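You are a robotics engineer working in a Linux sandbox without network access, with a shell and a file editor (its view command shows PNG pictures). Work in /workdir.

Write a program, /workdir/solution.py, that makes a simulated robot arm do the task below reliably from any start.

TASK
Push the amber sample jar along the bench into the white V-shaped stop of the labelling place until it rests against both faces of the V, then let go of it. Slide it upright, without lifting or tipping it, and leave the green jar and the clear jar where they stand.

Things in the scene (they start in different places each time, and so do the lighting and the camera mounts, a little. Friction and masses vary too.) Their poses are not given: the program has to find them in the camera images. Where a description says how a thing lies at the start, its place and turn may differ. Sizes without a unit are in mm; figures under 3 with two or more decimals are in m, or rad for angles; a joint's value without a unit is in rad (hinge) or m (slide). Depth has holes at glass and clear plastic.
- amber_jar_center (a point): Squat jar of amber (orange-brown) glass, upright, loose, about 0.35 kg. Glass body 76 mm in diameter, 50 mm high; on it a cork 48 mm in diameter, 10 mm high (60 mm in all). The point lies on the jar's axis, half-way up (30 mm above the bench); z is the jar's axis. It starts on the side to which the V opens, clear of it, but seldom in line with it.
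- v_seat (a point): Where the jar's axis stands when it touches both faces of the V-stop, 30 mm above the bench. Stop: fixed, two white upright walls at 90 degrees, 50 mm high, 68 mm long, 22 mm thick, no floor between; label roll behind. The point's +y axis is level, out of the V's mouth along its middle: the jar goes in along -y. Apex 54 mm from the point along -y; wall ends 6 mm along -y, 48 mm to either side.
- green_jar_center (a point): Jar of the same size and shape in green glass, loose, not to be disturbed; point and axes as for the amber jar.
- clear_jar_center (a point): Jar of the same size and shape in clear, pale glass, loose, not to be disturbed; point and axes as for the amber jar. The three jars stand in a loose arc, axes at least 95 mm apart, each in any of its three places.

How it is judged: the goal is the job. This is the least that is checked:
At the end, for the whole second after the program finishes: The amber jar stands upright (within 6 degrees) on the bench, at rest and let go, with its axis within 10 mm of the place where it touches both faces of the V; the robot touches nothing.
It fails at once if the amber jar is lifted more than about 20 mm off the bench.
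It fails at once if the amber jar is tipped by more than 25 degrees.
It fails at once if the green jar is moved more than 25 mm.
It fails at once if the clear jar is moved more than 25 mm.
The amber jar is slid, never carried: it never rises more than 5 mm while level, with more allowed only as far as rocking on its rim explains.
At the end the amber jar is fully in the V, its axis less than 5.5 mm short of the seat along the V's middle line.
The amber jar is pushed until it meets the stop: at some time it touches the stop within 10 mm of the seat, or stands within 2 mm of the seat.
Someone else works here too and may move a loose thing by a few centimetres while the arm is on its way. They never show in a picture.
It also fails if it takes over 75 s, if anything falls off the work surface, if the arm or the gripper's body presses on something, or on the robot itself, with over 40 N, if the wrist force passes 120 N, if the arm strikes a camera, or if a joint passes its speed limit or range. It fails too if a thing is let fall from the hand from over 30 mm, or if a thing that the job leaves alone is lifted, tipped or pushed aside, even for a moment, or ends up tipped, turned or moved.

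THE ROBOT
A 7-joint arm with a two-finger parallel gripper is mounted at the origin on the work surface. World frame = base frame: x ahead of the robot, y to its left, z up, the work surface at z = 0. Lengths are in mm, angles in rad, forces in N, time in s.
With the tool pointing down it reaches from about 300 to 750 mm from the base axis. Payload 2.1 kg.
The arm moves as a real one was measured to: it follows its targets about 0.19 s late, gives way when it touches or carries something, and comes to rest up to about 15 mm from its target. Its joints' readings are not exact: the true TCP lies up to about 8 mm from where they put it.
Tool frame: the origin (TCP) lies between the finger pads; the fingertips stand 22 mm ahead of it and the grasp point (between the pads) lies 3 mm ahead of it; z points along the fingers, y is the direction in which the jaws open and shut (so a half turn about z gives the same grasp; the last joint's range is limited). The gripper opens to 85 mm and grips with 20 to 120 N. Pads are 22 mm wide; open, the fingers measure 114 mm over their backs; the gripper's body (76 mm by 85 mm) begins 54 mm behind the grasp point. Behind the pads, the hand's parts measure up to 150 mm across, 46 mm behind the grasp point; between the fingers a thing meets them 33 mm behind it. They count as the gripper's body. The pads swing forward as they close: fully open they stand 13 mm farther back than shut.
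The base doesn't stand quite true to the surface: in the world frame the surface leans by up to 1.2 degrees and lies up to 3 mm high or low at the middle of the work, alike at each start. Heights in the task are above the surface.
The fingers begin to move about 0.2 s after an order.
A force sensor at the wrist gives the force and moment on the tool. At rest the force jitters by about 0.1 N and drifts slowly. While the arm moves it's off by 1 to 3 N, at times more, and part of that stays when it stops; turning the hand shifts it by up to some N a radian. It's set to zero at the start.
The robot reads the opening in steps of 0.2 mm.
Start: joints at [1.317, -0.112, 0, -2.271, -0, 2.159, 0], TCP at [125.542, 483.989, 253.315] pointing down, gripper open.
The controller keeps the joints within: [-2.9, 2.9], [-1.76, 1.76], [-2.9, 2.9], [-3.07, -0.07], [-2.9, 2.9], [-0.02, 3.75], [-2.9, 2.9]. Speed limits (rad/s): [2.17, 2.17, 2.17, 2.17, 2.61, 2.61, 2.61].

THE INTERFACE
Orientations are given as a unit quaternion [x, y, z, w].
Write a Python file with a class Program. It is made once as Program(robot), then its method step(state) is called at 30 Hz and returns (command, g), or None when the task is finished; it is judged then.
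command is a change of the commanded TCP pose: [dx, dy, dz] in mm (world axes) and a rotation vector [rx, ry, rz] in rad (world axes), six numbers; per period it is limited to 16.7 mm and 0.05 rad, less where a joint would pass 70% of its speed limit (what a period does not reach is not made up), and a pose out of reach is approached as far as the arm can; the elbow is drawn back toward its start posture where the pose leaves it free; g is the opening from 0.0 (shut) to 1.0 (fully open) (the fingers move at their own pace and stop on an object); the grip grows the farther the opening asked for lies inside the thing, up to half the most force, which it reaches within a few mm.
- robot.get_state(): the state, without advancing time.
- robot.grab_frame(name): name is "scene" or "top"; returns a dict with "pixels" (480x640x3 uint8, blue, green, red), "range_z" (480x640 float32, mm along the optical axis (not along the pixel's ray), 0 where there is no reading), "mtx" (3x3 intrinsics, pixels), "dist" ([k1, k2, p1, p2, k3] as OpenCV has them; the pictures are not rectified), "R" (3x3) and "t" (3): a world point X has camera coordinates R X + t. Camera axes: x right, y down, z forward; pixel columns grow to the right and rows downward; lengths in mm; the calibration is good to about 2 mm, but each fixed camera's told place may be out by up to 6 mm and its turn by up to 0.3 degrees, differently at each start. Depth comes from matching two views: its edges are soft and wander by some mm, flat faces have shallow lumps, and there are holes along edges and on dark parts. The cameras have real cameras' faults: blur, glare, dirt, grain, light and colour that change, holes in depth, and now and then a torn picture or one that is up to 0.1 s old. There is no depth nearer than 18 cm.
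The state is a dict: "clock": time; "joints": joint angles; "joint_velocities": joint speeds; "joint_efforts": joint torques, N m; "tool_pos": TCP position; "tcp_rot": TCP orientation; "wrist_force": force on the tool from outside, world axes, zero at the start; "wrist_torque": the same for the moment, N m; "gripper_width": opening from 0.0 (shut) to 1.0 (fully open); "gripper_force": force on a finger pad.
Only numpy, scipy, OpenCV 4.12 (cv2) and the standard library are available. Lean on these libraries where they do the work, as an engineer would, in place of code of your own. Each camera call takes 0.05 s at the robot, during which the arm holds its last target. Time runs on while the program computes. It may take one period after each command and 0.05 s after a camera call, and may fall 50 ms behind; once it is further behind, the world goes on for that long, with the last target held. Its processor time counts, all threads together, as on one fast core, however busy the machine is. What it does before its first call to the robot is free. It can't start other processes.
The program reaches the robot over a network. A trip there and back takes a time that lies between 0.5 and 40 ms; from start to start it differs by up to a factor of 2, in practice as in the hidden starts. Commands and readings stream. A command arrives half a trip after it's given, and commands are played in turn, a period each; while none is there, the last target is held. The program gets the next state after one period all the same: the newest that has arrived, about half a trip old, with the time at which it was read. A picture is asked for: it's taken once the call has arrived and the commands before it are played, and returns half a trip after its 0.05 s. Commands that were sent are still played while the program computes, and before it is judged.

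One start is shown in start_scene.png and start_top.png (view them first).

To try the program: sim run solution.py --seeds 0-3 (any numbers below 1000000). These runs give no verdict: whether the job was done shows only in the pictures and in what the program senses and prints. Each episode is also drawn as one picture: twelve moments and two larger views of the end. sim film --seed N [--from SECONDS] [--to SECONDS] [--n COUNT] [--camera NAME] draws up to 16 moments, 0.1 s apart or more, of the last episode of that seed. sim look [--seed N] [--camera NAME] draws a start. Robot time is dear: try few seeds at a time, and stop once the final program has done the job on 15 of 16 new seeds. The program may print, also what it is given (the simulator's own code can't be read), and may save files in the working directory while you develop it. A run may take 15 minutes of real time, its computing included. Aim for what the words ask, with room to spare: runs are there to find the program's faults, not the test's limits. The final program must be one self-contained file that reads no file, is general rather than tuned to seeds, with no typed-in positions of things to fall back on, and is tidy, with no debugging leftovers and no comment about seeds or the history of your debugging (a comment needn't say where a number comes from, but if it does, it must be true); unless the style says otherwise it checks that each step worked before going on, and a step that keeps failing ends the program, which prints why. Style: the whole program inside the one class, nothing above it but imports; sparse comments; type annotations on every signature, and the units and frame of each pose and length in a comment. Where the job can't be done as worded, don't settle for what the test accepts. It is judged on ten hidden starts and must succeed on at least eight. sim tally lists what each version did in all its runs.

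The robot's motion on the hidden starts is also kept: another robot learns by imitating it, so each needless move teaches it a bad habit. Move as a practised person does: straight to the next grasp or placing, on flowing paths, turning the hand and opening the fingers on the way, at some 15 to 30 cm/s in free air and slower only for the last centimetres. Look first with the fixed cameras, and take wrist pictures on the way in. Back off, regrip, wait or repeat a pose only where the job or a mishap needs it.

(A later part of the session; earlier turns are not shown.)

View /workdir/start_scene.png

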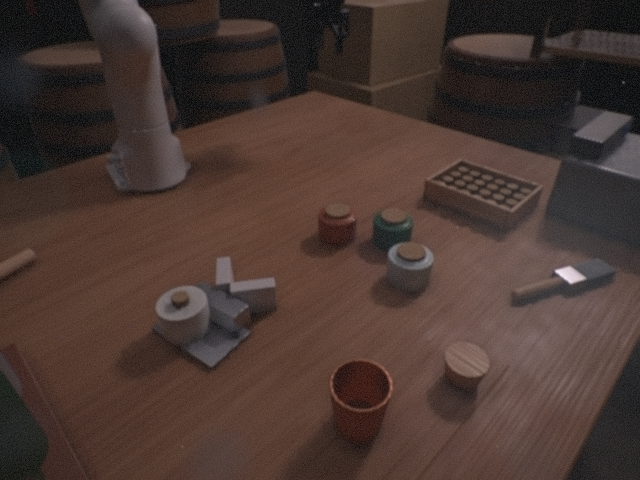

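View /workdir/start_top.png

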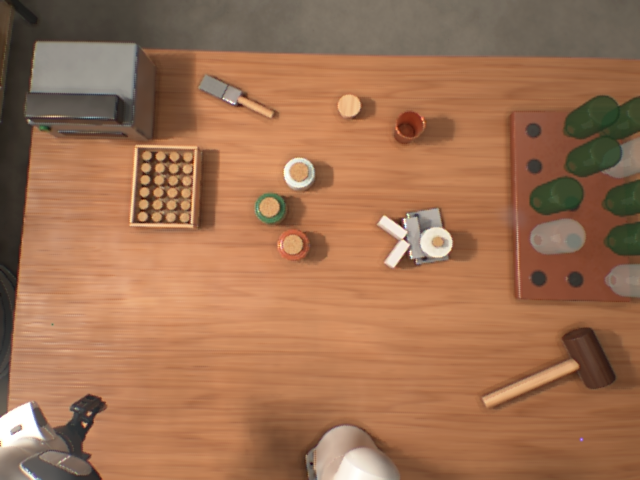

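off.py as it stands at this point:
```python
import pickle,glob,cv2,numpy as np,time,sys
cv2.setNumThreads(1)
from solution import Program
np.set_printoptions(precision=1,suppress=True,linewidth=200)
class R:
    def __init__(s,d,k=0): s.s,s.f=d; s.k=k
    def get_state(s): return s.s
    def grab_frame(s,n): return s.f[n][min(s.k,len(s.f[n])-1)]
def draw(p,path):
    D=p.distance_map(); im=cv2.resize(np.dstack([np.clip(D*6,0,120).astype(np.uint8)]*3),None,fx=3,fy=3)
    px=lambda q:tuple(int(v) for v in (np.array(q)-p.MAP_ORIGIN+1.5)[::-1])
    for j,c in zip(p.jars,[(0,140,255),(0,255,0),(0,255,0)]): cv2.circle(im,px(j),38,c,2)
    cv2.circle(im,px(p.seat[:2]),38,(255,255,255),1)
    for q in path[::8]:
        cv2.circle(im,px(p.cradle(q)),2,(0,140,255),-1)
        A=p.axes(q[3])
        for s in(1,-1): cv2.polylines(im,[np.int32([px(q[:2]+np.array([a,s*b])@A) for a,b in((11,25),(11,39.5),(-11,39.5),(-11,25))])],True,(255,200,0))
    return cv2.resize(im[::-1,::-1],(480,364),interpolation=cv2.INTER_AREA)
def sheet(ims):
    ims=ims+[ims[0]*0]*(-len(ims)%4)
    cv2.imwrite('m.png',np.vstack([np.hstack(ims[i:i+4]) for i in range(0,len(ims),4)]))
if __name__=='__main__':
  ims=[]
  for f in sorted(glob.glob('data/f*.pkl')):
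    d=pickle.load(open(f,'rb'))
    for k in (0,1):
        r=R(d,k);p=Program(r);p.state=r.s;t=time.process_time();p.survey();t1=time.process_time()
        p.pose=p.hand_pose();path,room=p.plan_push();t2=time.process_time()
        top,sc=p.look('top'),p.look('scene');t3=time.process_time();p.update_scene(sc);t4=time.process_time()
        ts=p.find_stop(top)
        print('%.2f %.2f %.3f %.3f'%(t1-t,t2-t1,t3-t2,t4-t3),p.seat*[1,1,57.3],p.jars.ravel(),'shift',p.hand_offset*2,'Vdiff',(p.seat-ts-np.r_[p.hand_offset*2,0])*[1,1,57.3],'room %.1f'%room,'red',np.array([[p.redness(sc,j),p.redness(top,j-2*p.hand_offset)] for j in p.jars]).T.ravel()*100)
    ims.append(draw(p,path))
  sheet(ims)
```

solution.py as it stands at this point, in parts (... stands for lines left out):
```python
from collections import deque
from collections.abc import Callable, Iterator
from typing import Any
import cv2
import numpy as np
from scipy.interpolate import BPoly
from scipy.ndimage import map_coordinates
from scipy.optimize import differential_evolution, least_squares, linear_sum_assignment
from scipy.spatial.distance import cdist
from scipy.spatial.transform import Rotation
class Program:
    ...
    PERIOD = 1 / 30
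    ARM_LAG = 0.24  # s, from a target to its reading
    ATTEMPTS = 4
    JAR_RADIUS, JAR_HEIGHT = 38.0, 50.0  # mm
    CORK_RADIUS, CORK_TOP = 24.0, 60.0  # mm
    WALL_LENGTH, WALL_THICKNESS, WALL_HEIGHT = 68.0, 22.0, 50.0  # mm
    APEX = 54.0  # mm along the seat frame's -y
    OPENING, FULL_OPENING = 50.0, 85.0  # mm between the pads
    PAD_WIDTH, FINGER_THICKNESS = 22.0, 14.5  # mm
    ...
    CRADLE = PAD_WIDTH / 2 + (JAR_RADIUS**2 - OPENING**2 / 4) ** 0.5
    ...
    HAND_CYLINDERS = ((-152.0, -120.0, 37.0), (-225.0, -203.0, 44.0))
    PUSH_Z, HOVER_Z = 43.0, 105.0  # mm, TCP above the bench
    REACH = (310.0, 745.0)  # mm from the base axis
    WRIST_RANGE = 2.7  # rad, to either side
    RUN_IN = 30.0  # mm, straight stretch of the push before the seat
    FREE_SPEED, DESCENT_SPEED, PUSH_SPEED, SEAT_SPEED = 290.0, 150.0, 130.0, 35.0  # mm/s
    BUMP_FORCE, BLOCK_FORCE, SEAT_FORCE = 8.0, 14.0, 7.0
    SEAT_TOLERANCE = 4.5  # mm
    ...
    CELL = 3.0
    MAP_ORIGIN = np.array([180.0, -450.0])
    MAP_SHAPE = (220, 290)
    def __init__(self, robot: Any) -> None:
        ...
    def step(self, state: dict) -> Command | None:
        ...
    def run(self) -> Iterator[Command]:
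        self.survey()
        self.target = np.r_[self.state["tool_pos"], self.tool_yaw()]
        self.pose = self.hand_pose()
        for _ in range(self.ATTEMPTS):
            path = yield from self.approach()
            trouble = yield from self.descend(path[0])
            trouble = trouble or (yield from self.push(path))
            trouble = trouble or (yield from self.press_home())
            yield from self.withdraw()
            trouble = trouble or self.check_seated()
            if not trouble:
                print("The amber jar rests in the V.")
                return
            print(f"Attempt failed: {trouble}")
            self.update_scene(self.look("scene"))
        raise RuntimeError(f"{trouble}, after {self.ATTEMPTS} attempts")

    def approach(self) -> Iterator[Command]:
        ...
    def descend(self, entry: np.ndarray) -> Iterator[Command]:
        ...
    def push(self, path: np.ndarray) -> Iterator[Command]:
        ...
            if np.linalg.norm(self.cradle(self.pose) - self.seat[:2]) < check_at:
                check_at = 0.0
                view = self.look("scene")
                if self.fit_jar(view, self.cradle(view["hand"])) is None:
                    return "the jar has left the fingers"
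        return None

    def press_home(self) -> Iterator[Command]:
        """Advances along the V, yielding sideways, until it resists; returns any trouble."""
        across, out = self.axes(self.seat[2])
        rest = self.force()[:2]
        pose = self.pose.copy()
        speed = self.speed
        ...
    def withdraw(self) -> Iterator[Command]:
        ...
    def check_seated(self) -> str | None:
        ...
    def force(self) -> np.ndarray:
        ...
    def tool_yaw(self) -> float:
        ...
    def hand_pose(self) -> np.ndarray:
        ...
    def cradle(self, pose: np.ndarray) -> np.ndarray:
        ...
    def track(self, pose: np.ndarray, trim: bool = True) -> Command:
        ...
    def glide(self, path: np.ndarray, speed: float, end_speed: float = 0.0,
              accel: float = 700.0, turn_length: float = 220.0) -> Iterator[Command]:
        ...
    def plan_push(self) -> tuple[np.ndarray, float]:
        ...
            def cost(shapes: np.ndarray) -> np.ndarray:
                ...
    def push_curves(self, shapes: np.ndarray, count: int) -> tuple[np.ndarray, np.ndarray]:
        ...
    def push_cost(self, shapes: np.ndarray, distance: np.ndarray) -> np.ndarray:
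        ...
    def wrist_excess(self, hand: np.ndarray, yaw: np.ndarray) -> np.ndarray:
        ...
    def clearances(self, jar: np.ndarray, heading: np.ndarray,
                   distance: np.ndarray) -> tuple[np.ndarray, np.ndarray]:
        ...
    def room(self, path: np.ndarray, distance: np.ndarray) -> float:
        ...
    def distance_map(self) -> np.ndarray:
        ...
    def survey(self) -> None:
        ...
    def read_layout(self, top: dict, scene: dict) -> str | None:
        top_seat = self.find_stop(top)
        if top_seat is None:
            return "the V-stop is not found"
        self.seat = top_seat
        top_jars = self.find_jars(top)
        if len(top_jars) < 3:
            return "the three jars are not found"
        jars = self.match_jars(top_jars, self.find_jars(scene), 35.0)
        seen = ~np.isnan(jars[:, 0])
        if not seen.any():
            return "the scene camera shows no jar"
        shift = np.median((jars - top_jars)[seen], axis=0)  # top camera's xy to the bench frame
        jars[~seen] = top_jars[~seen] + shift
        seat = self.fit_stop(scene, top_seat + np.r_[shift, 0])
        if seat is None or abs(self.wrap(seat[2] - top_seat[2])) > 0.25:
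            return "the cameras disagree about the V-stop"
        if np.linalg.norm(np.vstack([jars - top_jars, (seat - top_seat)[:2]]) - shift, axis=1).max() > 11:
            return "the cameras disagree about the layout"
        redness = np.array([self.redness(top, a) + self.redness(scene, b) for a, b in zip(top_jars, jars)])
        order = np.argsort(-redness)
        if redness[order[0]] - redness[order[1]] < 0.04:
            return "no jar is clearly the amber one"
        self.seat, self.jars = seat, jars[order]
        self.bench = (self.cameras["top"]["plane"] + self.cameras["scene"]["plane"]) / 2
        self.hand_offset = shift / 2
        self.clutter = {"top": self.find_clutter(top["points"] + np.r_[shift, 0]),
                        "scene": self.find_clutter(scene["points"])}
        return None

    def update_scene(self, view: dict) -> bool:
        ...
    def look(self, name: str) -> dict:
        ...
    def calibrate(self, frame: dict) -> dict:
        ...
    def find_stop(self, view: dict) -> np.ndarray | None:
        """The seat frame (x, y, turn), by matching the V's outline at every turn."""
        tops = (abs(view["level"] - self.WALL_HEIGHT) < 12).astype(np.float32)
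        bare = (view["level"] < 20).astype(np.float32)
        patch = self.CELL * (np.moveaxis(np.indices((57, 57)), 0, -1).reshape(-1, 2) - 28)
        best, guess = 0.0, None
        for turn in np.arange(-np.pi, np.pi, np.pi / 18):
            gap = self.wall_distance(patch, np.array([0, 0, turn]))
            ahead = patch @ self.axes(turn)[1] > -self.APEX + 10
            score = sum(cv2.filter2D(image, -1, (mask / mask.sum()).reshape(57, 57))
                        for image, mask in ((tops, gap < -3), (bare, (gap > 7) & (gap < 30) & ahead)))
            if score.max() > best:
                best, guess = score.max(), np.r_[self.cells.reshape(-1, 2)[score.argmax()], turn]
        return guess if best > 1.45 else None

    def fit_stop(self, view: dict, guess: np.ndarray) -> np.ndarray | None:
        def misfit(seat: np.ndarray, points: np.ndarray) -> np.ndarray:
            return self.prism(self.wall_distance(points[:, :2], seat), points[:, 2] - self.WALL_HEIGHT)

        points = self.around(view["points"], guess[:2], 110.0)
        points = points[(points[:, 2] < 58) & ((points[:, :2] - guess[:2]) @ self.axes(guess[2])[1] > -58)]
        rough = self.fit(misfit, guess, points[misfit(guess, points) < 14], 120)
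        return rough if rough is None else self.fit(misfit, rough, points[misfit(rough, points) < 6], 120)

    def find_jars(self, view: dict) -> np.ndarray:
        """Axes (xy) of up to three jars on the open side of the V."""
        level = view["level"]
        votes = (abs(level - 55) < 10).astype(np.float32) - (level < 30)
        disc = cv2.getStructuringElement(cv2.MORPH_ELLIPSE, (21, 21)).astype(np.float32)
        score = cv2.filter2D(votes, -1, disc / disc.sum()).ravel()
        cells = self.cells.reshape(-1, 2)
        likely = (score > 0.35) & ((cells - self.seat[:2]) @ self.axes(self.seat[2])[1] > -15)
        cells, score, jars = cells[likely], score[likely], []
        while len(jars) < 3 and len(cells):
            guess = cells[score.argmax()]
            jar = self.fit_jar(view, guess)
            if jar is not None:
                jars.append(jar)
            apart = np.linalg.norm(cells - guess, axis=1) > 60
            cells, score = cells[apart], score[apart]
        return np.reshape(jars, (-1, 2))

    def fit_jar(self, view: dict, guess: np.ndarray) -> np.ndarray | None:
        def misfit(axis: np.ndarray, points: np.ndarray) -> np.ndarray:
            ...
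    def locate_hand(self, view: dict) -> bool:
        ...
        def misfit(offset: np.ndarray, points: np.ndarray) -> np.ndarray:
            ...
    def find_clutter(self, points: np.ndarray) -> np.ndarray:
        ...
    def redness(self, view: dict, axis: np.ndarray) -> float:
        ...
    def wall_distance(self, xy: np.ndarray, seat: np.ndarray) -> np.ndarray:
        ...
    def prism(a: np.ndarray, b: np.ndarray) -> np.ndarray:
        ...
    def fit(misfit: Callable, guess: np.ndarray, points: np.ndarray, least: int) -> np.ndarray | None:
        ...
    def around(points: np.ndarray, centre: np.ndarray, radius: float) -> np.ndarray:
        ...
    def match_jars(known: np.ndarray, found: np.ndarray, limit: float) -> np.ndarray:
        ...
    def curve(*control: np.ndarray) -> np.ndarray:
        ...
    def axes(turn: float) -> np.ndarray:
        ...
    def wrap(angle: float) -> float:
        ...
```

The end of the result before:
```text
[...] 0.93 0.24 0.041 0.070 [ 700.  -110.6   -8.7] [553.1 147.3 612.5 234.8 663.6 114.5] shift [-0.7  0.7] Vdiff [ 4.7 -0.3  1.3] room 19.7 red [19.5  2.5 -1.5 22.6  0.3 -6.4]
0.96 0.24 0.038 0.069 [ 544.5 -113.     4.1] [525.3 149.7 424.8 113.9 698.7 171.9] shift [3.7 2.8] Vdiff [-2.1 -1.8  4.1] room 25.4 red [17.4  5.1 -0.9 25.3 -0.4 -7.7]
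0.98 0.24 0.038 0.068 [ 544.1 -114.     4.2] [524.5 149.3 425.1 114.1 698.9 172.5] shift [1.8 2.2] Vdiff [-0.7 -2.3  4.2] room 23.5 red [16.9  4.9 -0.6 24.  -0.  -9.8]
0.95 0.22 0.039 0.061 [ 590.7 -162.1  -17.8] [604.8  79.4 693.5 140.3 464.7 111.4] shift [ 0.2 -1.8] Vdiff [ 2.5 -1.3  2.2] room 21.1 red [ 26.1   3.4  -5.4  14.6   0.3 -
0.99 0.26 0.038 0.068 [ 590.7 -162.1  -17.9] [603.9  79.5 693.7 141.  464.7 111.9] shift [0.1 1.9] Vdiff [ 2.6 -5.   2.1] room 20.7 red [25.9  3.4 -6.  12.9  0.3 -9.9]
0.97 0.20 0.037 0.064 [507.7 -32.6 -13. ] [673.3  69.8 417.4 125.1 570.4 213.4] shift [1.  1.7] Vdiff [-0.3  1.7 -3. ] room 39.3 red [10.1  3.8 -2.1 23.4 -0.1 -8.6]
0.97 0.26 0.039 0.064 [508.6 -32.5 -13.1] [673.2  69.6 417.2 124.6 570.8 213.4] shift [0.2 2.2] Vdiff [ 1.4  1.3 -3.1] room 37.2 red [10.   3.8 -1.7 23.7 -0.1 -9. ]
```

```bash
cd /workdir; python3 - <<'E'
s=open('solution.py').read()
def rep(a,b):
    global s
    assert s.count(a)==1,a
    s=s.replace(a,b)
a=s.index('        tops = (abs(view["level"]'); b=s.index('    def fit_stop')
s=s[:a]+'''        level = view["level"]
        votes = (abs(level - self.WALL_HEIGHT) < 14).astype(np.float32) - (level < 20)
        votes, cells = (cv2.resize(image, None, fx=0.5, fy=0.5) for image in (votes, self.cells))
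        patch = 2 * self.CELL * (np.moveaxis(np.indices((29, 29)), 0, -1).reshape(-1, 2) - 14)
        best, seat = 0.0, None
        for turn in np.arange(-np.pi, np.pi, np.pi / 18):
            gap = self.wall_distance(patch, np.array([0, 0, turn]))
            wall = gap < -2
            bare = (gap > 6) & (gap < 30) & (patch @ self.axes(turn)[1] > 10 - self.APEX)
            score = cv2.filter2D(votes, -1, (wall / wall.sum() - bare / bare.sum()).reshape(29, 29))
            if score.max() > best:
                best, seat = score.max(), np.r_[cells.reshape(-1, 2)[score.argmax()], turn]
        self.dbg = best
        return seat if best > 1.1 else None

'''+s[b:]
rep('''        if seat is None or abs(self.wrap(seat[2] - top_seat[2])) > 0.25:
            return "the cameras disagree about the V-stop"
        if np.linalg.norm(np.vstack([jars - top_jars, (seat - top_seat)[:2]]) - shift, axis=1).max() > 11:
            return "the cameras disagree about the layout"
''','''        if seat is None or np.linalg.norm((seat - top_seat) * [1, 1, 50] - np.r_[shift, 0]) > 20:
            return "the cameras disagree about the V-stop"
        if np.linalg.norm(jars - top_jars - shift, axis=1).max() > 11:
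            return "the cameras disagree about the jars"
''')
open('solution.py','w').write(s)
E
export OMP_NUM_THREADS=1 OPENBLAS_NUM_THREADS=1; sed -i "s/print('%.2f %.2f %.3f/print('%.2f'%p.dbg,'%.2f %.2f %.3f/" off.py;  python3 off.py | cut -c1-150; sed -i '/self.dbg/d' solution.py; sed -i "s/'%.2f'%p.dbg,//" off.py
cat > tail.py <<'E'


import pickle, time
np.set_printoptions(precision=1, suppress=True, linewidth=200)
Base = Program
class Spy:
    def __init__(s, r): s.r=r; s.frames=[]
    def get_state(s): return s.r.get_state()
    def grab_frame(s, n):
        f=s.r.grab_frame(n); s.frames.append((n,f,s.r.get_state())); return f
class Program(Base):
    def __init__(s, robot):
        s.log=[]; s.phase='-'; super().__init__(Spy(robot))
    def say(s,*a): print('%.2f'%s.state['clock'],*a)
    def step(s, st):
        c=super().step(st)
        s.log.append(dict(st=st,ph=s.phase,pose=s.pose.copy(),target=s.target.copy(),trim=s.trim.copy(),hand=s.hand_pose(),seat=s.seat,flip=getattr(s,'flip',0)))
        if c is None:
            s.say('end'); name='/workdir/data/r%d_%d.pkl'%(round(s.seat[0]),round(s.seat[1])); print(name)
            pickle.dump((s.log,s.robot.frames),open(name,'wb'))
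        return c
    def read_layout(s,a,b):
        r=super().read_layout(a,b); s.say('layout',r,s.seat*[1,1,57.3],s.jars.ravel(),s.hand_offset); return r
    def plan_push(s,*a):
        p,r=super().plan_push(*a); s.say('plan room %.1f'%r,p[0]*[1,1,1,57.3],'len %.0f'%np.linalg.norm(np.diff(p[:,:2],axis=0),axis=1).sum()); return p,r
    def update_scene(s,v):
        j=s.jars.copy(); r=super().update_scene(v); s.say('update',r,(s.jars-j).ravel()); return r
    def locate_hand(s,v):
        j=s.hand_offset.copy(); r=super().locate_hand(v); s.say('hand',r,s.hand_offset-j,'at',v['hand']-s.pose); return r
    def fit_jar(s,v,g):
        r=super().fit_jar(v,g)
        if s.phase=='push': s.say(' jar in cradle', None if r is None else s.axes(s.pose[3]+s.flip)@(r-g))
        if s.phase=='check': s.say(' FINAL jar in seat frame', None if r is None else s.axes(s.seat[2])@(r-g))
        return r
    def check_seated(s):
        s.phase='check'; r=super().check_seated(); s.phase='-'; return r
def wrapgen(n):
    def g(s,*a):
        s.phase=n; r=yield from getattr(Base,n)(s,*a)
        s.say(n,'done',r if isinstance(r,str) else '','F',s.force(),'cradle in seat',s.axes(s.seat[2])@(s.cradle(s.hand_pose())-s.seat[:2]),'z %.1f'%s.hand_pose()[2]); return r
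    setattr(Program,n,g)
for n in ('approach','descend','push','press_home','withdraw'): wrapgen(n)
E
cat solution.py tail.py > dev.py; sim run dev.py --seeds 0-1
```

```text
1.98 0.38 0.21 0.039 0.062 [ 625.5 -201.3    3.3] [646.   37.2 452.5 154.4 595.3 162.6] shift [-2.4  5.6] Vdiff [ 2.4 -4.4  3.3] room 22.0 red [22.9  
1.98 0.32 0.12 0.028 0.042 [ 625.6 -201.2    4. ] [646.5  37.4 453.4 155.4 595.3 162.6] shift [-3.3  5.7] Vdiff [ 3.3 -4.4  4. ] room 21.6 red [23.2  
1.87 0.27 0.14 0.028 0.041 [564.7 -16.1  23.7] [559.8 130.2 530.3 231.6 705.9 145.1] shift [  4.2 -11.4] Vdiff [ 1.  -0.2  3.7] room 16.9 red [22.5  0
1.87 0.23 0.13 0.029 0.039 [565.  -15.1  23.4] [559.9 130.2 530.9 231.5 705.6 145.1] shift [  5.  -11.7] Vdiff [0.5 1.  3.4] room 16.8 red [22.4  0.3 
1.91 0.26 0.21 0.027 0.039 [628.5 -89.8  -9.2] [485.4 284.4 475.8 142.1 671.  171.3] shift [-8.5  2.8] Vdiff [-0.5 -4.   0.8] room 20.4 red [22.3  1.1
1.90 0.25 0.27 0.029 0.043 [628.2 -89.5 -10.1] [486.3 284.2 475.6 141.7 670.5 171.1] shift [-9.5  3.4] Vdiff [ 0.2 -4.5 -0.1] room 20.1 red [22.5  1.2
1.91 0.26 0.15 0.028 0.046 [ 596.7 -181.   -20.4] [538.8 106.2 664.5  76.9 432.8 148.8] shift [-5.6 -6.1] Vdiff [ 0.8 -2.4 -0.4] room 20.6 red [20.2  
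1.89 0.28 0.18 0.030 0.045 [ 596.8 -181.1  -20.5] [539.  106.7 664.4  77.2 433.1 148.6] shift [-4.7 -4.9] Vdiff [-0.   2.3 -0.5] room 21.3 red [19.8  
1.90 0.36 0.22 0.039 0.067 [ 699.9 -110.9   -9.2] [553.6 147.1 612.6 234.7 663.  113.8] shift [-2.2  0.6] Vdiff [10.6  1.1  0.8] room 19.3 red [19.4  
1.92 0.34 0.24 0.039 0.065 [ 700.1 -110.7   -9. ] [553.1 147.3 612.5 234.8 663.6 114.5] shift [-0.7  0.7] Vdiff [3.3 1.1 1. ] room 19.4 red [19.5  2.5
1.98 0.34 0.26 0.038 0.064 [ 544.5 -113.1    4.2] [525.3 149.7 424.8 113.9 698.7 171.9] shift [3.7 2.8] Vdiff [-0.7 -3.4  4.2] room 25.5 red [17.4  5.
1.95 0.35 0.23 0.038 0.067 [ 544.  -114.2    4.4] [524.5 149.3 425.1 114.1 698.9 172.5] shift [1.8 2.2] Vdiff [ 0.8 -3.9  4.4] room 24.0 red [16.9  4.
1.85 0.35 0.19 0.038 0.062 [ 590.7 -162.1  -17.9] [604.8  79.4 693.5 140.3 464.7 111.4] shift [ 0.2 -1.8] Vdiff [6.9 0.2 2.1] room 20.4 red [ 26.1   3
1.87 0.35 0.25 0.037 0.067 [ 590.6 -162.2  -17.7] [603.9  79.5 693.7 141.  464.7 111.9] shift [0.1 1.9] Vdiff [ 1.  -3.6  2.3] room 20.6 red [25.9  3.
1.89 0.35 0.19 0.039 0.062 [507.7 -32.5 -13. ] [673.3  69.8 417.4 125.1 570.4 213.4] shift [1.  1.7] Vdiff [ 1.2  0.3 -3. ] room 39.8 red [10.1  3.8 -
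1.91 0.34 0.22 0.028 0.040 [508.6 -32.5 -13.7] [673.2  69.6 417.2 124.6 570.8 213.4] shift [0.2 2.2] Vdiff [ 2.9 -0.2 -3.7] room 37.7 red [10.   3.8 -
seed 0: ran (10.52 s, 0.15 s of it while the program computed)
  peaks (forces smoothed over 0.04 s; joint_speed as a share of its limit): {'wrist_N': 12.99, 'joint_speed': 0.34}
  printed:
    0.11 layout None [ 597.1 -180.7  -20.9] [539.1 106.9 664.5  76.9 433.7 148.7] [-2.8 -3. ]
    0.11 plan room 20.5 [530.9 159.6  43.   98.9] len 291
    2.62 hand True [-3.1  1.8] at [-0.5  0.2  7.5 -0. ]
    2.62 update True [-0.2  0.1 -0.1 -0.1 -0.1  0.6]
    2.62 approach done  F [-0.1 -1.   0. ] cradle in seat [-171.7  260.7] z 112.5
    3.79 descend done  F [-0.8 -0.2 -0.2] cradle in seat [-161.8  260.3] z 54.4
    5.45  jar in cradle [-9.1  0.1]
    6.65 push done  F [0.1 2.6 3.7] cradle in seat [-1. 45.] z 42.6
    8.18 press_home done  F [1.4 9.8 6.7] cradle in seat [ 4.3 -3.7] z 39.8
    9.15 withdraw done  F [ 0.1 -0.5  1.5] cradle in seat [ 7.2 -5.4] z 94.2
    9.22  FINAL jar in seat frame [-0.6 -0.8]
    The amber jar rests in the V.
    9.22 end
    /workdir/data/r597_-181.pkl
seed 1: ran (9.83 s, 0.14 s of it while the program computed)
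  peaks (forces smoothed over 0.04 s; joint_speed as a share of its limit): {'wrist_N': 10.56, 'joint_speed': 0.34}
  printed:
    0.11 layout None [564.9 -15.6  23. ] [560.5 129.9 530.8 231.6 705.  145.4] [ 2.4 -5.7]
    0.11 plan room 16.9 [602.3 163.4  43.   38.7] len 148
    2.82 hand True [-9.  7.] at [ 4.3 -5.   7.9 -0. ]
    2.82 update True [-0.1 -0.2 -0.5 -0.2  0.1 -0.4]
    2.82 approach done  F [ 0.6 -1.4  0.7] cradle in seat [ 57.3 153.3] z 112.9
    3.98 descend done  F [-1.2  0.1 -1.1] cradle in seat [ 68.3 140.6] z 52.9
    5.71  jar in cradle [-3.4  1.6]
    6.08 push done  F [-0.1  2.2  0.1] cradle in seat [-0.7 49. ] z 44.4
    7.54 press_home done  F [-3.6  8.7  1.1] cradle in seat [-2.1 -2. ] z 47.5
    8.47 withdraw done  F [0.9 0.7 0.5] cradle in seat [ 2.1 -4.4] z 94.5
    8.53  FINAL jar in seat frame [-1.6  1.2]
    The amber jar rests in the V.
    8.53 end
    /workdir/data/r565_-16.pkl
seed 0 drawn, picture: /workdir/pics/film_11_0.png
seed 1 drawn, picture: /workdir/pics/film_11_1.png
2 run
```

View /workdir/pics/film_11_1.png

```bash
cd /workdir; cat > tr.py <<'E'
import pickle,sys,numpy as np
from scipy.spatial.transform import Rotation as Rot
np.set_printoptions(precision=1,suppress=True,linewidth=200)
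log,fr=pickle.load(open(sys.argv[1],'rb'))
t0=float(sys.argv[2]) if len(sys.argv)>2 else 0; t1=float(sys.argv[3]) if len(sys.argv)>3 else 99
for i in range(2,len(log)-1,3):
    l=log[i];s=l['st']
    if not t0<s['clock']<t1: continue
    t=l['seat'][2];A=np.array([[np.cos(t),np.sin(t)],[-np.sin(t),np.cos(t)]])
    cr=lambda p:A@(p[:2]+39.6*np.array([np.cos(p[3]+l['flip']),np.sin(p[3]+l['flip'])])-l['seat'][:2])
    a,b=log[i-1]['st'],log[i+1]['st'];v=np.linalg.norm(b['tool_pos']-a['tool_pos'])/(b['clock']-a['clock'])
    print('%.2f %-9s'%(s['clock'],l['ph']),'ref',cr(l['pose']),'%.0f'%l['pose'][2],'is',cr(l['hand']),'%.0f'%l['hand'][2],'v %.0f'%v,'trim',l['trim'],'F',np.r_[A@s['wrist_force'][:2],s['wrist_force'][2]],'tilt',np.degrees(Rot.from_quat(s['tcp_rot']).apply([0,0,1])[:2]))
E
python3 tr.py data/r597_-181.pkl
```

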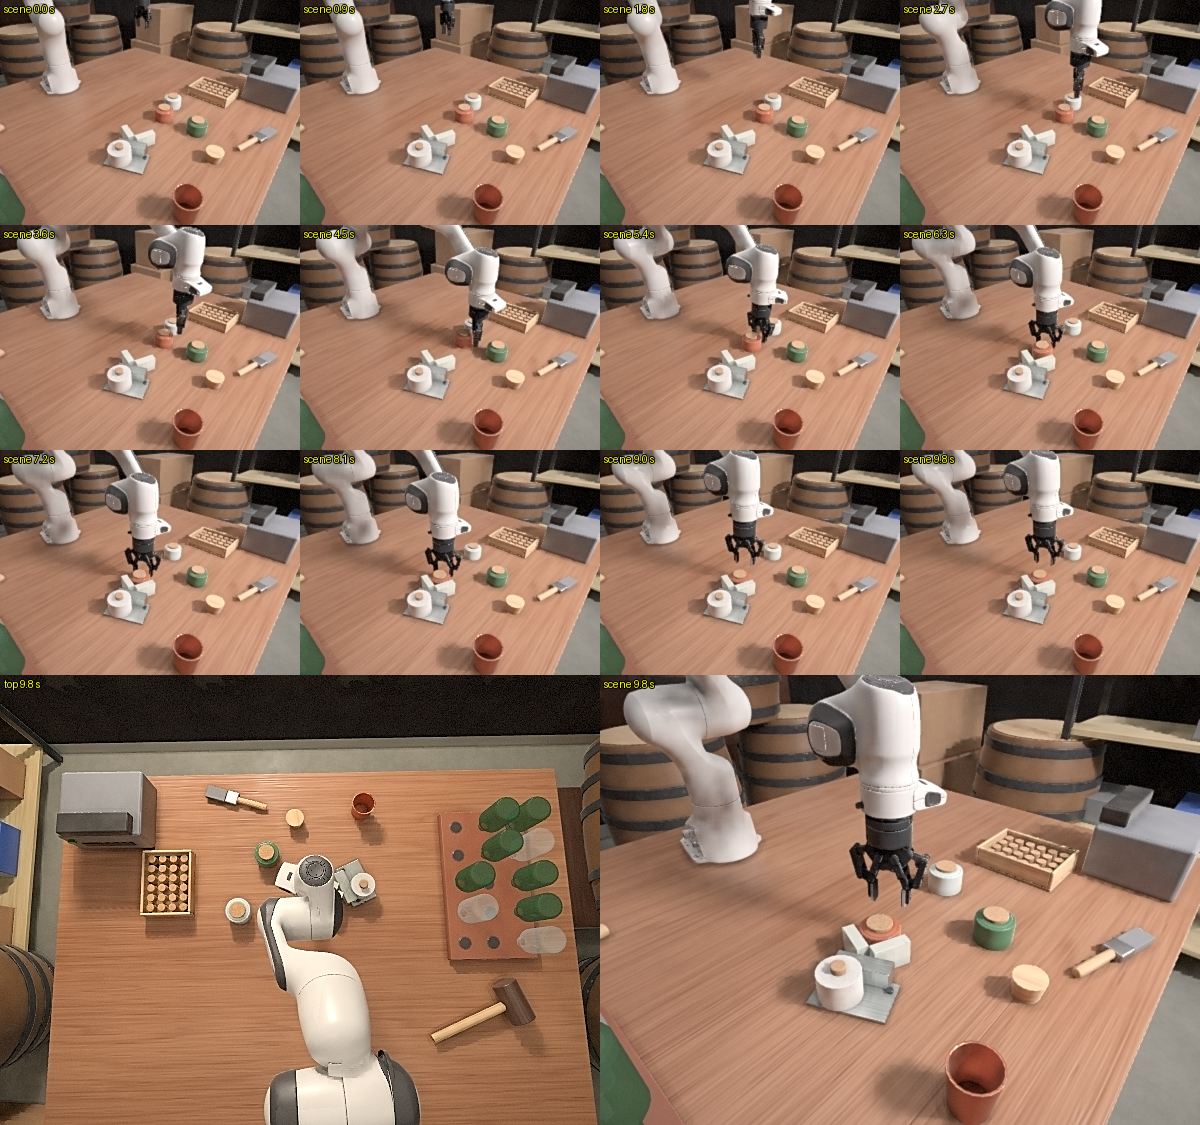

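```text
0.33 approach  ref [-670.1  407.6] 255 is [-674.6  408.9] 256 v 0 trim [ 0.2 -0.1 -0. ] F [-0.   0.   0.1] tilt [-0.  -0.1]
0.42 approach  ref [-658.9  404.2] 254 is [-674.6  408.8] 256 v 5 trim [ 0.4 -0.3 -0.1] F [-0.3 -0.1  0.2] tilt [-0.  -0.1]
0.53 approach  ref [-641.   398.9] 251 is [-673.   408.2] 255 v 44 trim [ 0.8 -0.6 -0. ] F [-1.1  0.1 -0.3] tilt [-0.1 -0.2]
0.62 approach  ref [-616.3  391.6] 247 is [-665.5  406.5] 252 v 119 trim [ 1.  -0.8  0.4] F [-1.9  0.2 -0. ] tilt [-0.2 -0.5]
0.72 approach  ref [-588.5  383.4] 243 is [-649.8  402.9] 248 v 205 trim [ 1.  -1.1  1.2] F [-1.8 -0.4 -0.3] tilt [-0.5 -0.9]
0.82 approach  ref [-560.7  375.2] 238 is [-625.8  397.5] 244 v 277 trim [ 0.7 -1.7  2.3] F [-1.5 -0.1 -0.1] tilt [-0.7 -1.2]
0.93 approach  ref [-532.9  367. ] 233 is [-596.5  390.3] 240 v 310 trim [ 0.2 -2.6  3.3] F [-0.3  0.1 -1. ] tilt [-0.8 -1.3]
1.02 approach  ref [-505.1  358.8] 228 is [-566.1  381.3] 237 v 309 trim [-0.6 -3.6  3.9] F [ 1.   1.3 -0.2] tilt [-0.9 -1.3]
1.12 approach  ref [-477.4  350.7] 223 is [-537.   371.3] 234 v 296 trim [-1.2 -4.3  4. ] F [-0.2  0.5  0. ] tilt [-1.  -1.2]
1.23 approach  ref [-449.8  342.6] 218 is [-509.3  361.1] 231 v 285 trim [-1.6 -4.7  3.7] F [0.1 0.1 0. ] tilt [-1.  -1.1]
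1.32 approach  ref [-422.1  334.6] 212 is [-482.5  351. ] 227 v 280 trim [-1.7 -4.6  3.2] F [-0.9 -0.3 -0.1] tilt [-1.  -0.9]
1.43 approach  ref [-394.6  326.5] 207 is [-456.1  341.2] 222 v 276 trim [-1.5 -4.1  2.5] F [-0.1  0.1 -1.2] tilt [-1.  -0.7]
1.52 approach  ref [-367.1  318.6] 200 is [-430.2  331.2] 218 v 272 trim [-1.  -3.1  1.6] F [-1.   0.1  0.3] tilt [-1.  -0.4]
1.62 approach  ref [-339.8  310.6] 194 is [-404.2  321.9] 213 v 275 trim [-0.3 -1.8  0.4] F [-0.5  0.7  1.2] tilt [-1.  -0.1]
1.73 approach  ref [-312.5  302.7] 187 is [-378.1  312.5] 207 v 280 trim [ 0.7 -0.  -0.8] F [-0.4  0.5 -0.2] tilt [-0.8  0.1]
1.82 approach  ref [-285.4  294.9] 179 is [-351.7  303.1] 199 v 284 trim [ 2.   2.  -1.7] F [-0.6 -0.2  0.2] tilt [-0.5  0. ]
1.93 approach  ref [-258.6  287.2] 170 is [-325.3  295.3] 191 v 274 trim [ 3.5  4.2 -2.3] F [ 0.1  0.2 -0.1] tilt [-0.3 -0.1]
2.02 approach  ref [-232.2  279.6] 160 is [-299.2  289.2] 183 v 271 trim [ 4.9  6.1 -2.7] F [-0.2  0.2 -0.4] tilt [-0.3 -0.1]
2.12 approach  ref [-206.4  272.2] 149 is [-273.1  284.1] 175 v 273 trim [ 6.1  7.6 -2.9] F [-1.2 -0.2  0.2] tilt [-0.3 -0. ]
2.23 approach  ref [-183.6  265.6] 135 is [-246.9  279.3] 165 v 276 trim [ 6.8  8.6 -3.1] F [-1.1 -0.4  0.6] tilt [-0.3  0. ]
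2.33 approach  ref [-169.2  261.5] 121 is [-220.8  273.8] 155 v 284 trim [ 7.2  9.2 -3.2] F [-0.6  0.6  0.6] tilt [-0.3  0. ]
2.42 approach  ref [-163.9  260. ] 109 is [-196.4  267.5] 142 v 263 trim [ 7.4  9.5 -3.3] F [ 0.2 -0.3 -0.1] tilt [-0.3 -0.1]
2.52 approach  ref [-163.5  259.9] 105 is [-178.   262.4] 127 v 208 trim [ 7.6  9.8 -3.4] F [ 0.1 -1.2  0.1] tilt [-0.4 -0.4]
2.69 descend   ref [-165.7  260.2] 101 is [-169.2  260.9] 105 v 97 trim [ 7.8  9.7 -3.1] F [-0.3 -0.6 -1.3] tilt [-0.7 -1. ]
2.79 descend   ref [-163.5  259.9] 93 is [-168.5  262.9] 98 v 46 trim [ 8.   9.1 -1.9] F [-0.6  0.1 -0.9] tilt [-0.9 -1.1]
2.89 descend   ref [-163.5  259.9] 93 is [-168.4  265.5] 96 v 30 trim [ 8.2  7.8 -0.8] F [-0.7 -0.2  0.2] tilt [-0.8 -1.1]
2.99 descend   ref [-163.5  259.9] 93 is [-167.7  266.3] 94 v 20 trim [ 8.3  6.1 -0.2] F [-0.9 -0.1 -0.3] tilt [-0.8 -0.9]
3.09 descend   ref [-163.5  259.9] 93 is [-166.6  265.5] 93 v 18 trim [8.4 4.5 0.2] F [-0.7  0.4 -0.3] tilt [-0.9 -0.8]
3.19 descend   ref [-163.5  259.9] 93 is [-165.2  264.2] 93 v 19 trim [8.4 3.1 0.3] F [-0.5 -0.5  0. ] tilt [-0.9 -0.6]
3.29 descend   ref [-163.5  259.9] 87 is [-163.9  263. ] 92 v 15 trim [8.2 2.2 0.5] F [-0.8 -0.2  0. ] tilt [-0.9 -0.5]
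3.39 descend   ref [-163.5  259.9] 72 is [-163.2  262.2] 92 v 10 trim [7.8 1.6 0.6] F [-0.8 -0.5  0.3] tilt [-1.  -0.3]
3.49 descend   ref [-163.5  259.9] 57 is [-162.4  262.3] 90 v 45 trim [7.3 1.1 0.4] F [-1.   0.   0.9] tilt [-0.9 -0.1]
3.59 descend   ref [-163.5  259.9] 46 is [-161.4  262.4] 82 v 108 trim [6.5 0.7 0.3] F [-0.8  0.1  0.9] tilt [-0.7 -0.1]
3.69 descend   ref [-163.5  259.9] 43 is [-161.2  261.6] 69 v 150 trim [5.7 0.4 0.1] F [-0.6 -0.5  0.3] tilt [-0.7 -0.3]
3.79 push      ref [-163.4  259.6] 43 is [-161.8  260.3] 54 v 135 trim [ 5.   0.3 -0. ] F [-0.5 -0.5 -0.6] tilt [-0.8 -0.6]
3.89 push      ref [-161.9  257. ] 43 is [-162.7  259.1] 44 v 73 trim [4.7 0.5 0. ] F [-0.6 -0.1 -1.4] tilt [-1.  -0.8]
3.99 push      ref [-158.9  251.8] 43 is [-163.2  258.7] 40 v 13 trim [4.7 0.7 0.7] F [-1.1  0.2 -0.6] tilt [-1.1 -0.7]
4.09 push      ref [-154.4  244.8] 43 is [-162.1  257.7] 40 v 27 trim [4.6 0.7 1.5] F [-1.1  0.2 -0.2] tilt [-1.1 -0.6]
4.19 push      ref [-147.8  236.1] 43 is [-159.4  254.4] 40 v 57 trim [4.3 0.6 2.4] F [-0.8 -0.   0.1] tilt [-1.  -0.5]
4.29 push      ref [-139.9  226.4] 43 is [-154.7  249.2] 39 v 76 trim [3.9 0.4 3.3] F [-3.   0.3  0.3] tilt [-1.1 -0.4]
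4.39 push      ref [-131.8  216.6] 43 is [-148.8  242.8] 39 v 99 trim [3.2 0.2 4.2] F [-2.2  1.6 -0.2] tilt [-1.1 -0.2]
4.49 push      ref [-123.4  206.8] 43 is [-141.2  234. ] 40 v 129 trim [ 2.2 -0.   5.1] F [-1.8  1.4 -1. ] tilt [-1.1 -0.2]
4.59 push      ref [-114.9  197. ] 43 is [-132.9  223. ] 40 v 143 trim [ 1.3 -0.3  5.9] F [-1.2  0.8 -1.5] tilt [-1.1 -0.1]
4.69 push      ref [-106.4  187.2] 43 is [-124.6  211.3] 40 v 142 trim [ 0.5 -0.5  6.7] F [-1.4 -0.2 -0.8] tilt [-1.1 -0.1]
4.79 push      ref [-97.8 177.5] 43 is [-117.   199.8] 40 v 134 trim [ 0.1 -0.6  7.3] F [-1.5  0.2 -1.5] tilt [-1.  -0.1]
4.89 push      ref [-89.2 167.7] 43 is [-110.   188.8] 41 v 127 trim [ 0.1 -0.5  7.9] F [-1.2  0.4 -1. ] tilt [-1.  -0.1]
4.99 push      ref [-80.7 157.9] 43 is [-103.3  178.3] 42 v 123 trim [ 0.6 -0.3  8.3] F [-1.   0.4 -1. ] tilt [-0.9 -0. ]
5.09 push      ref [-72.2 148.1] 43 is [-95.9 168.6] 43 v 124 trim [ 1.4 -0.   8.5] F [-2.   0.3 -1.9] tilt [-0.7  0. ]
5.19 push      ref [-63.8 138.2] 43 is [-87.8 159.3] 45 v 127 trim [2.3 0.3 8.2] F [-1.5 -0.5 -1.4] tilt [-0.3  0.1]
5.29 push      ref [-55.4 128.3] 43 is [-79.2 150.2] 47 v 128 trim [3.1 0.6 7.4] F [-1.2  0.2 -1.3] tilt [0.1 0.1]
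5.39 push      ref [-47.2 118.3] 43 is [-66.1 135.4] 50 v 126 trim [3.8 0.8 5.8] F [-1.9  0.6 -1.4] tilt [0.4 0.2]
5.55 push      ref [-39.2 108.2] 43 is [-58.3 126.6] 50 v 104 trim [4.4 0.9 4.1] F [-1.5  0.3  0.7] tilt [0.5 0.2]
5.65 push      ref [-31.5  98.1] 43 is [-51.9 120.2] 50 v 87 trim [4.9 0.9 2.3] F [-2.7  0.8  1.5] tilt [0.5 0.2]
5.75 push      ref [-24.1  88. ] 43 is [-45.4 113.8] 50 v 100 trim [5.2 0.8 0.6] F [-2.3  1.2  1.8] tilt [0.6 0.2]
5.85 push      ref [-17.5  78.1] 43 is [-37.9 106. ] 50 v 118 trim [ 5.2  0.6 -1.1] F [-2.2  1.5  2.1] tilt [0.6 0.1]
5.95 push      ref [-11.8  68.7] 43 is [-29.8  96.7] 49 v 128 trim [ 5.   0.3 -2.7] F [-1.9  2.1  3.7] tilt [0.7 0.1]
6.05 push      ref [-7.4 60.3] 43 is [-21.9  86.5] 49 v 128 trim [ 4.6  0.  -4.2] F [-2.3  1.9  3.8] tilt [0.7 0. ]
6.15 push      ref [-4.3 53.2] 43 is [-15.1  76.6] 49 v 114 trim [ 4.3 -0.3 -5.7] F [-2.3  2.   4.6] tilt [ 0.8 -0.1]
6.25 push      ref [-2.3 47.4] 43 is [-9.9 68.1] 48 v 93 trim [ 3.9 -0.7 -7. ] F [-2.4  1.7  4.7] tilt [ 0.9 -0.1]
6.35 push      ref [-1.  42.4] 43 is [-6.3 61.1] 47 v 79 trim [ 3.4 -1.1 -8. ] F [-1.8  1.9  4.7] tilt [0.9 0. ]
6.45 push      ref [-0.3 37.7] 43 is [-3.8 55.2] 45 v 69 trim [ 2.8 -1.8 -8.8] F [-1.6  2.5  4.1] tilt [1. 0.]
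6.55 push      ref [-0.  33.2] 43 is [-2.1 50. ] 44 v 64 trim [ 2.3 -2.5 -9.1] F [-1.5  1.7  3.6] tilt [1. 0.]
6.65 press_home ref [ 0.  27.7] 43 is [-1. 45.] 43 v 62 trim [ 1.7 -3.3 -9.1] F [-0.2  2.5  3.6] tilt [ 1. -0.]
6.75 press_home ref [ 0.  20.7] 43 is [-0.  40.1] 42 v 58 trim [ 1.2 -4.  -8.9] F [-0.4  2.7  4.2] tilt [ 1.  -0.1]
6.85 press_home ref [-0.  15.1] 43 is [ 1.  35.1] 41 v 59 trim [ 0.8 -4.5 -8.5] F [0.2 3.6 4.8] tilt [ 1.1 -0.2]
6.95 press_home ref [ 0. 11.] 43 is [ 1.7 28.5] 41 v 75 trim [ 0.5 -4.9 -8.1] F [-0.7  3.   4.8] tilt [ 1.1 -0.2]
7.05 press_home ref [0.  7.5] 43 is [ 2.6 21. ] 41 v 73 trim [ 0.4 -5.  -7.9] F [-0.2  2.6  5.2] tilt [ 1.1 -0.2]
7.15 press_home ref [0. 4.] 43 is [ 3.2 14.5] 41 v 55 trim [ 0.4 -5.  -7.9] F [-0.2  2.6  4.6] tilt [ 1.1 -0.2]
7.25 press_home ref [0.  0.5] 43 is [ 3.5 10.2] 41 v 33 trim [ 0.4 -5.  -7.9] F [-0.1  2.7  3.8] tilt [ 1.1 -0.1]
7.35 press_home ref [ 0. -3.] 43 is [3.6 7.7] 41 v 21 trim [ 0.4 -5.  -7.9] F [0.3 3.1 5.1] tilt [1.1 0. ]
7.45 press_home ref [ 0.  -6.5] 43 is [3.6 5.7] 41 v 22 trim [ 0.4 -5.  -7.9] F [0.  3.3 4.9] tilt [1.1 0.2]
7.55 press_home ref [  0. -10.] 43 is [3.7 3.2] 40 v 28 trim [ 0.4 -5.  -7.9] F [-0.1  3.7  5.6] tilt [1.1 0.2]
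7.65 press_home ref [  0.  -13.5] 43 is [3.9 0.1] 40 v 34 trim [ 0.4 -5.  -7.9] F [-0.1  3.1  5. ] tilt [1.  0.2]
7.75 press_home ref [  0. -17.] 43 is [ 4.2 -3.1] 40 v 14 trim [ 0.4 -5.  -7.9] F [-2.   7.1  6.4] tilt [1.  0.3]
7.85 press_home ref [  0.  -20.5] 43 is [ 4.2 -3.2] 40 v 2 trim [ 0.4 -5.  -7.9] F [-1.1  6.1  6.3] tilt [1.1 0.5]
7.95 press_home ref [  0. -24.] 43 is [ 4.2 -3.3] 40 v 2 trim [ 0.4 -5.  -7.9] F [-1.4  7.3  6.4] tilt [1.1 0.6]
8.05 press_home ref [  0.  -27.5] 43 is [ 4.2 -3.5] 40 v 2 trim [ 0.4 -5.  -7.9] F [-1.7  8.6  6.4] tilt [1.1 0.8]
8.15 press_home ref [  0. -31.] 43 is [ 4.3 -3.6] 40 v 2 trim [ 0.4 -5.  -7.9] F [-2.2  9.6  6.7] tilt [1.2 1. ]
8.25 withdraw  ref [  0.6 -26.4] 43 is [ 4.3 -3.8] 40 v 2 trim [-2.  -7.9 -7.1] F [-2.7 10.6  7.1] tilt [1.2 1.1]
8.35 withdraw  ref [  2.1 -14.8] 43 is [ 4.3 -3.9] 40 v 1 trim [ -4.8 -11.9  -6.4] F [-2.8 10.6  6.8] tilt [1.2 1.3]
8.45 withdraw  ref [4.1 0. ] 44 is [ 4.3 -3.7] 40 v 3 trim [ -7.3 -15.9  -5.6] F [-2.5  8.8  6.4] tilt [1.2 1.3]
8.55 withdraw  ref [4.9 5.9] 57 is [ 4.4 -3.3] 40 v 5 trim [ -8.  -16.7  -4.8] F [-1.8  5.5  5.2] tilt [1.2 1.2]
8.65 withdraw  ref [4.9 6.2] 72 is [ 4.3 -3. ] 40 v 11 trim [ -8.3 -17.   -3.5] F [-0.5  2.4  0.1] tilt [1.  0.9]
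8.75 withdraw  ref [4.9 6.3] 87 is [ 3.2 -3.8] 42 v 37 trim [ -8.5 -17.4  -2.6] F [-0.3  2.3 -3.6] tilt [0.6 0.7]
8.85 withdraw  ref [4.9 6.3] 100 is [ 2.7 -4.5] 49 v 105 trim [ -7.3 -15.9  -2.4] F [-1.6  1.6 -3.4] tilt [0.3 0.6]
8.95 withdraw  ref [4.9 6.3] 105 is [ 2.9 -5.1] 62 v 158 trim [ -5.8 -13.5  -1.9] F [-1.9  0.3 -2.7] tilt [0.1 0.6]
9.05 withdraw  ref [4.9 6.3] 105 is [ 5.2 -5.5] 79 v 177 trim [ -4.6 -10.9  -1.4] F [-0.1 -0.7  0.6] tilt [0.4 0.5]
```

```bash
cd /workdir; cat > idn.py <<'E'
import pickle,glob,numpy as np
from scipy.spatial.transform import Rotation as Rot
from scipy.optimize import least_squares
np.set_printoptions(precision=2,suppress=True,linewidth=200)
DH=[(0,333,0),(0,0,-1),(0,316,1),(82.5,0,1),(-82.5,384,-1),(0,0,1),(88,0,1)]
def fk(q):
    R=np.eye(3);p=np.zeros(3);Z=[];P=[]
    for (a,d,al),t in zip(DH,q):
        p=p+a*R[:,0];R=R@Rot.from_euler('XZ',[al*np.pi/2,t]).as_matrix();p=p+d*R[:,2];Z.append(R[:,2]);P.append(p)
    return np.array(Z),np.array(P),R
def jac(s):
    Z,P,R=fk(s['joints']); return np.vstack([np.cross(Z,s['tool_pos']-P).T/1000,Z.T])
runs=[]
log,_=pickle.load(open('data/e1.pkl','rb')); runs.append([(s,np.r_[c[:3],c[3]+1.317]) for s,c in log])
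for f in glob.glob('data/r*.pkl'):
    log,_=pickle.load(open(f,'rb')); runs.append([(l['st'],l['target']) for l in log[1:] if l['ph'] in('approach','descend','push')])
if __name__=='__main__':
  s=runs[0][100][0];Z,P,R=fk(s['joints']);print(R.T@(s['tool_pos']-P[-1]))
  Kq=np.diag([40,30,50,25,35,25,10.]);Kx=np.diag([400,400,400,15,15,15.]);Dq=np.diag([4,6,5,5,3,2,1.]);Dx=np.diag([37,37,37,2,2,2.])
  D=[]
  for r in runs:
    t=np.array([s['clock'] for s,c in r]);C=np.array([c for s,c in r]);J=np.array([jac(s) for s,c in r])
    q=np.array([s['joints'] for s,c in r]);qd=np.gradient(q,t,axis=0);qdd=np.gradient(qd,t,axis=0)
    X=np.array([s['tool_pos'] for s,c in r]);Rm=Rot.from_quat([s['tcp_rot'] for s,c in r]);F=np.array([s['wrist_force'] for s,c in r])
    D.append((t,C,J,qd,qdd,X,Rm,F))
  def res(x,mode,show=False):
    out=[]
    for t,C,J,qd,qdd,X,Rm,F in D:
        c=np.array([np.interp(t-x[0],t,C[:,k]) for k in range(4)]).T
        Rt=Rot.from_euler('xz',np.c_[np.full(len(t),np.pi),c[:,3]])
        e=np.c_[(c[:,:3]-X)/1000,(Rt*Rm.inv()).as_rotvec()]
        sg=np.tanh(qd/0.02)
        if mode==0: dq=sg*x[1:8]/100+qd*x[8:15]+qdd*x[15:22]/100
        else:
            K=Kq+J.transpose(0,2,1)@Kx@J*x[22]; Dm=Dq+J.transpose(0,2,1)@Dx@J*x[23]
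            dq=np.linalg.solve(K,(sg*x[1:8]+qd*x[8:15]+qdd*x[15:22])[...,None]+Dm@qd[...,None])[...,0]
        r=(e-(J@dq[...,None])[...,0])*[1000,1000,1000,100,100,100]
        m=(abs(qd[:,[0,1,3,5]])>0.015).all(1); out.append(r[m])
    out=np.vstack(out)
    if show: print(len(out),out.std(0))
    return out.ravel()
  for mode in (0,1):
    r=least_squares(res,np.r_[0.1,np.ones(7)*.5,np.ones(7)*.1,np.zeros(7),1,1],args=(mode,),loss='soft_l1'); print(r.x[0],r.x[1:22].reshape(3,7),r.x[22:]);res(r.x,mode,True)
E
python3 idn.py
cat > tilt.py <<'E'
import pickle,sys,glob,numpy as np
from off import *
from scipy.optimize import least_squares
from scipy.spatial.transform import Rotation as Rot
class Q:
    def grab_frame(s,n): return s.f
    def get_state(s): return s.s
for f in sys.argv[1:]:
    log,fr=pickle.load(open(f,'rb')); q=Q();p=Program(q);p.seat=log[-1]['seat']
    for n,q.f,q.s in fr:
        if n!='scene': continue
        v=p.look(n); 
        l=min(log,key=lambda l:abs(l['st']['clock']-q.s['clock']))
        if l['ph']!='push': continue
        p.flip=l['flip'];j=p.fit_jar(v,p.cradle(l['hand']));P=p.around(v['points'],j,42);P=P[P[:,2]<72]
        def mf(x):
            U=Rot.from_rotvec([x[3],x[4],0]).inv().apply(P-x[:3]);r=np.hypot(U[:,0],U[:,1])
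            return np.minimum(p.prism(r-38,U[:,2]-50),p.prism(r-24,U[:,2]-60))
        r=least_squares(mf,np.r_[j,0,0,0],loss='cauchy',f_scale=1.5,x_scale=[1,1,1,.02,.02])
        print(f,'%.2f'%q.s['clock'],'rise %.1f'%r.x[2],'tilt',np.degrees(r.x[3:]))
E
python3 tilt.py data/r*.pkl
```

```text
[  0.   -0.  258.4]
0.11684776613336603 [[ 0.61  2.17  0.48  1.75  1.05  0.76  1.39]
 [ 0.09  0.14  0.07  0.14  0.12  0.17  0.11]
 [ 0.54  1.29  0.83  0.92 -0.42  1.6   0.05]] [1. 1.]
248 [2.6  2.54 3.48 0.73 0.73 0.71]
0.11948008809354363 [[ 0.61  1.13  0.72  0.65  0.67  0.59  0.18]
 [ 0.53 -2.29 -2.49 -0.61  0.21  0.21  0.16]
 [ 0.22  0.4   0.75  0.36 -0.23  0.15 -0.01]] [0.23 0.15]
248 [1.16 2.62 2.71 0.69 0.33 0.65]
data/r565_-16.pkl 5.71 rise 0.4 tilt [-0.5  0.8]
data/r597_-181.pkl 5.45 rise -0.5 tilt [-0.2  0. ]
```

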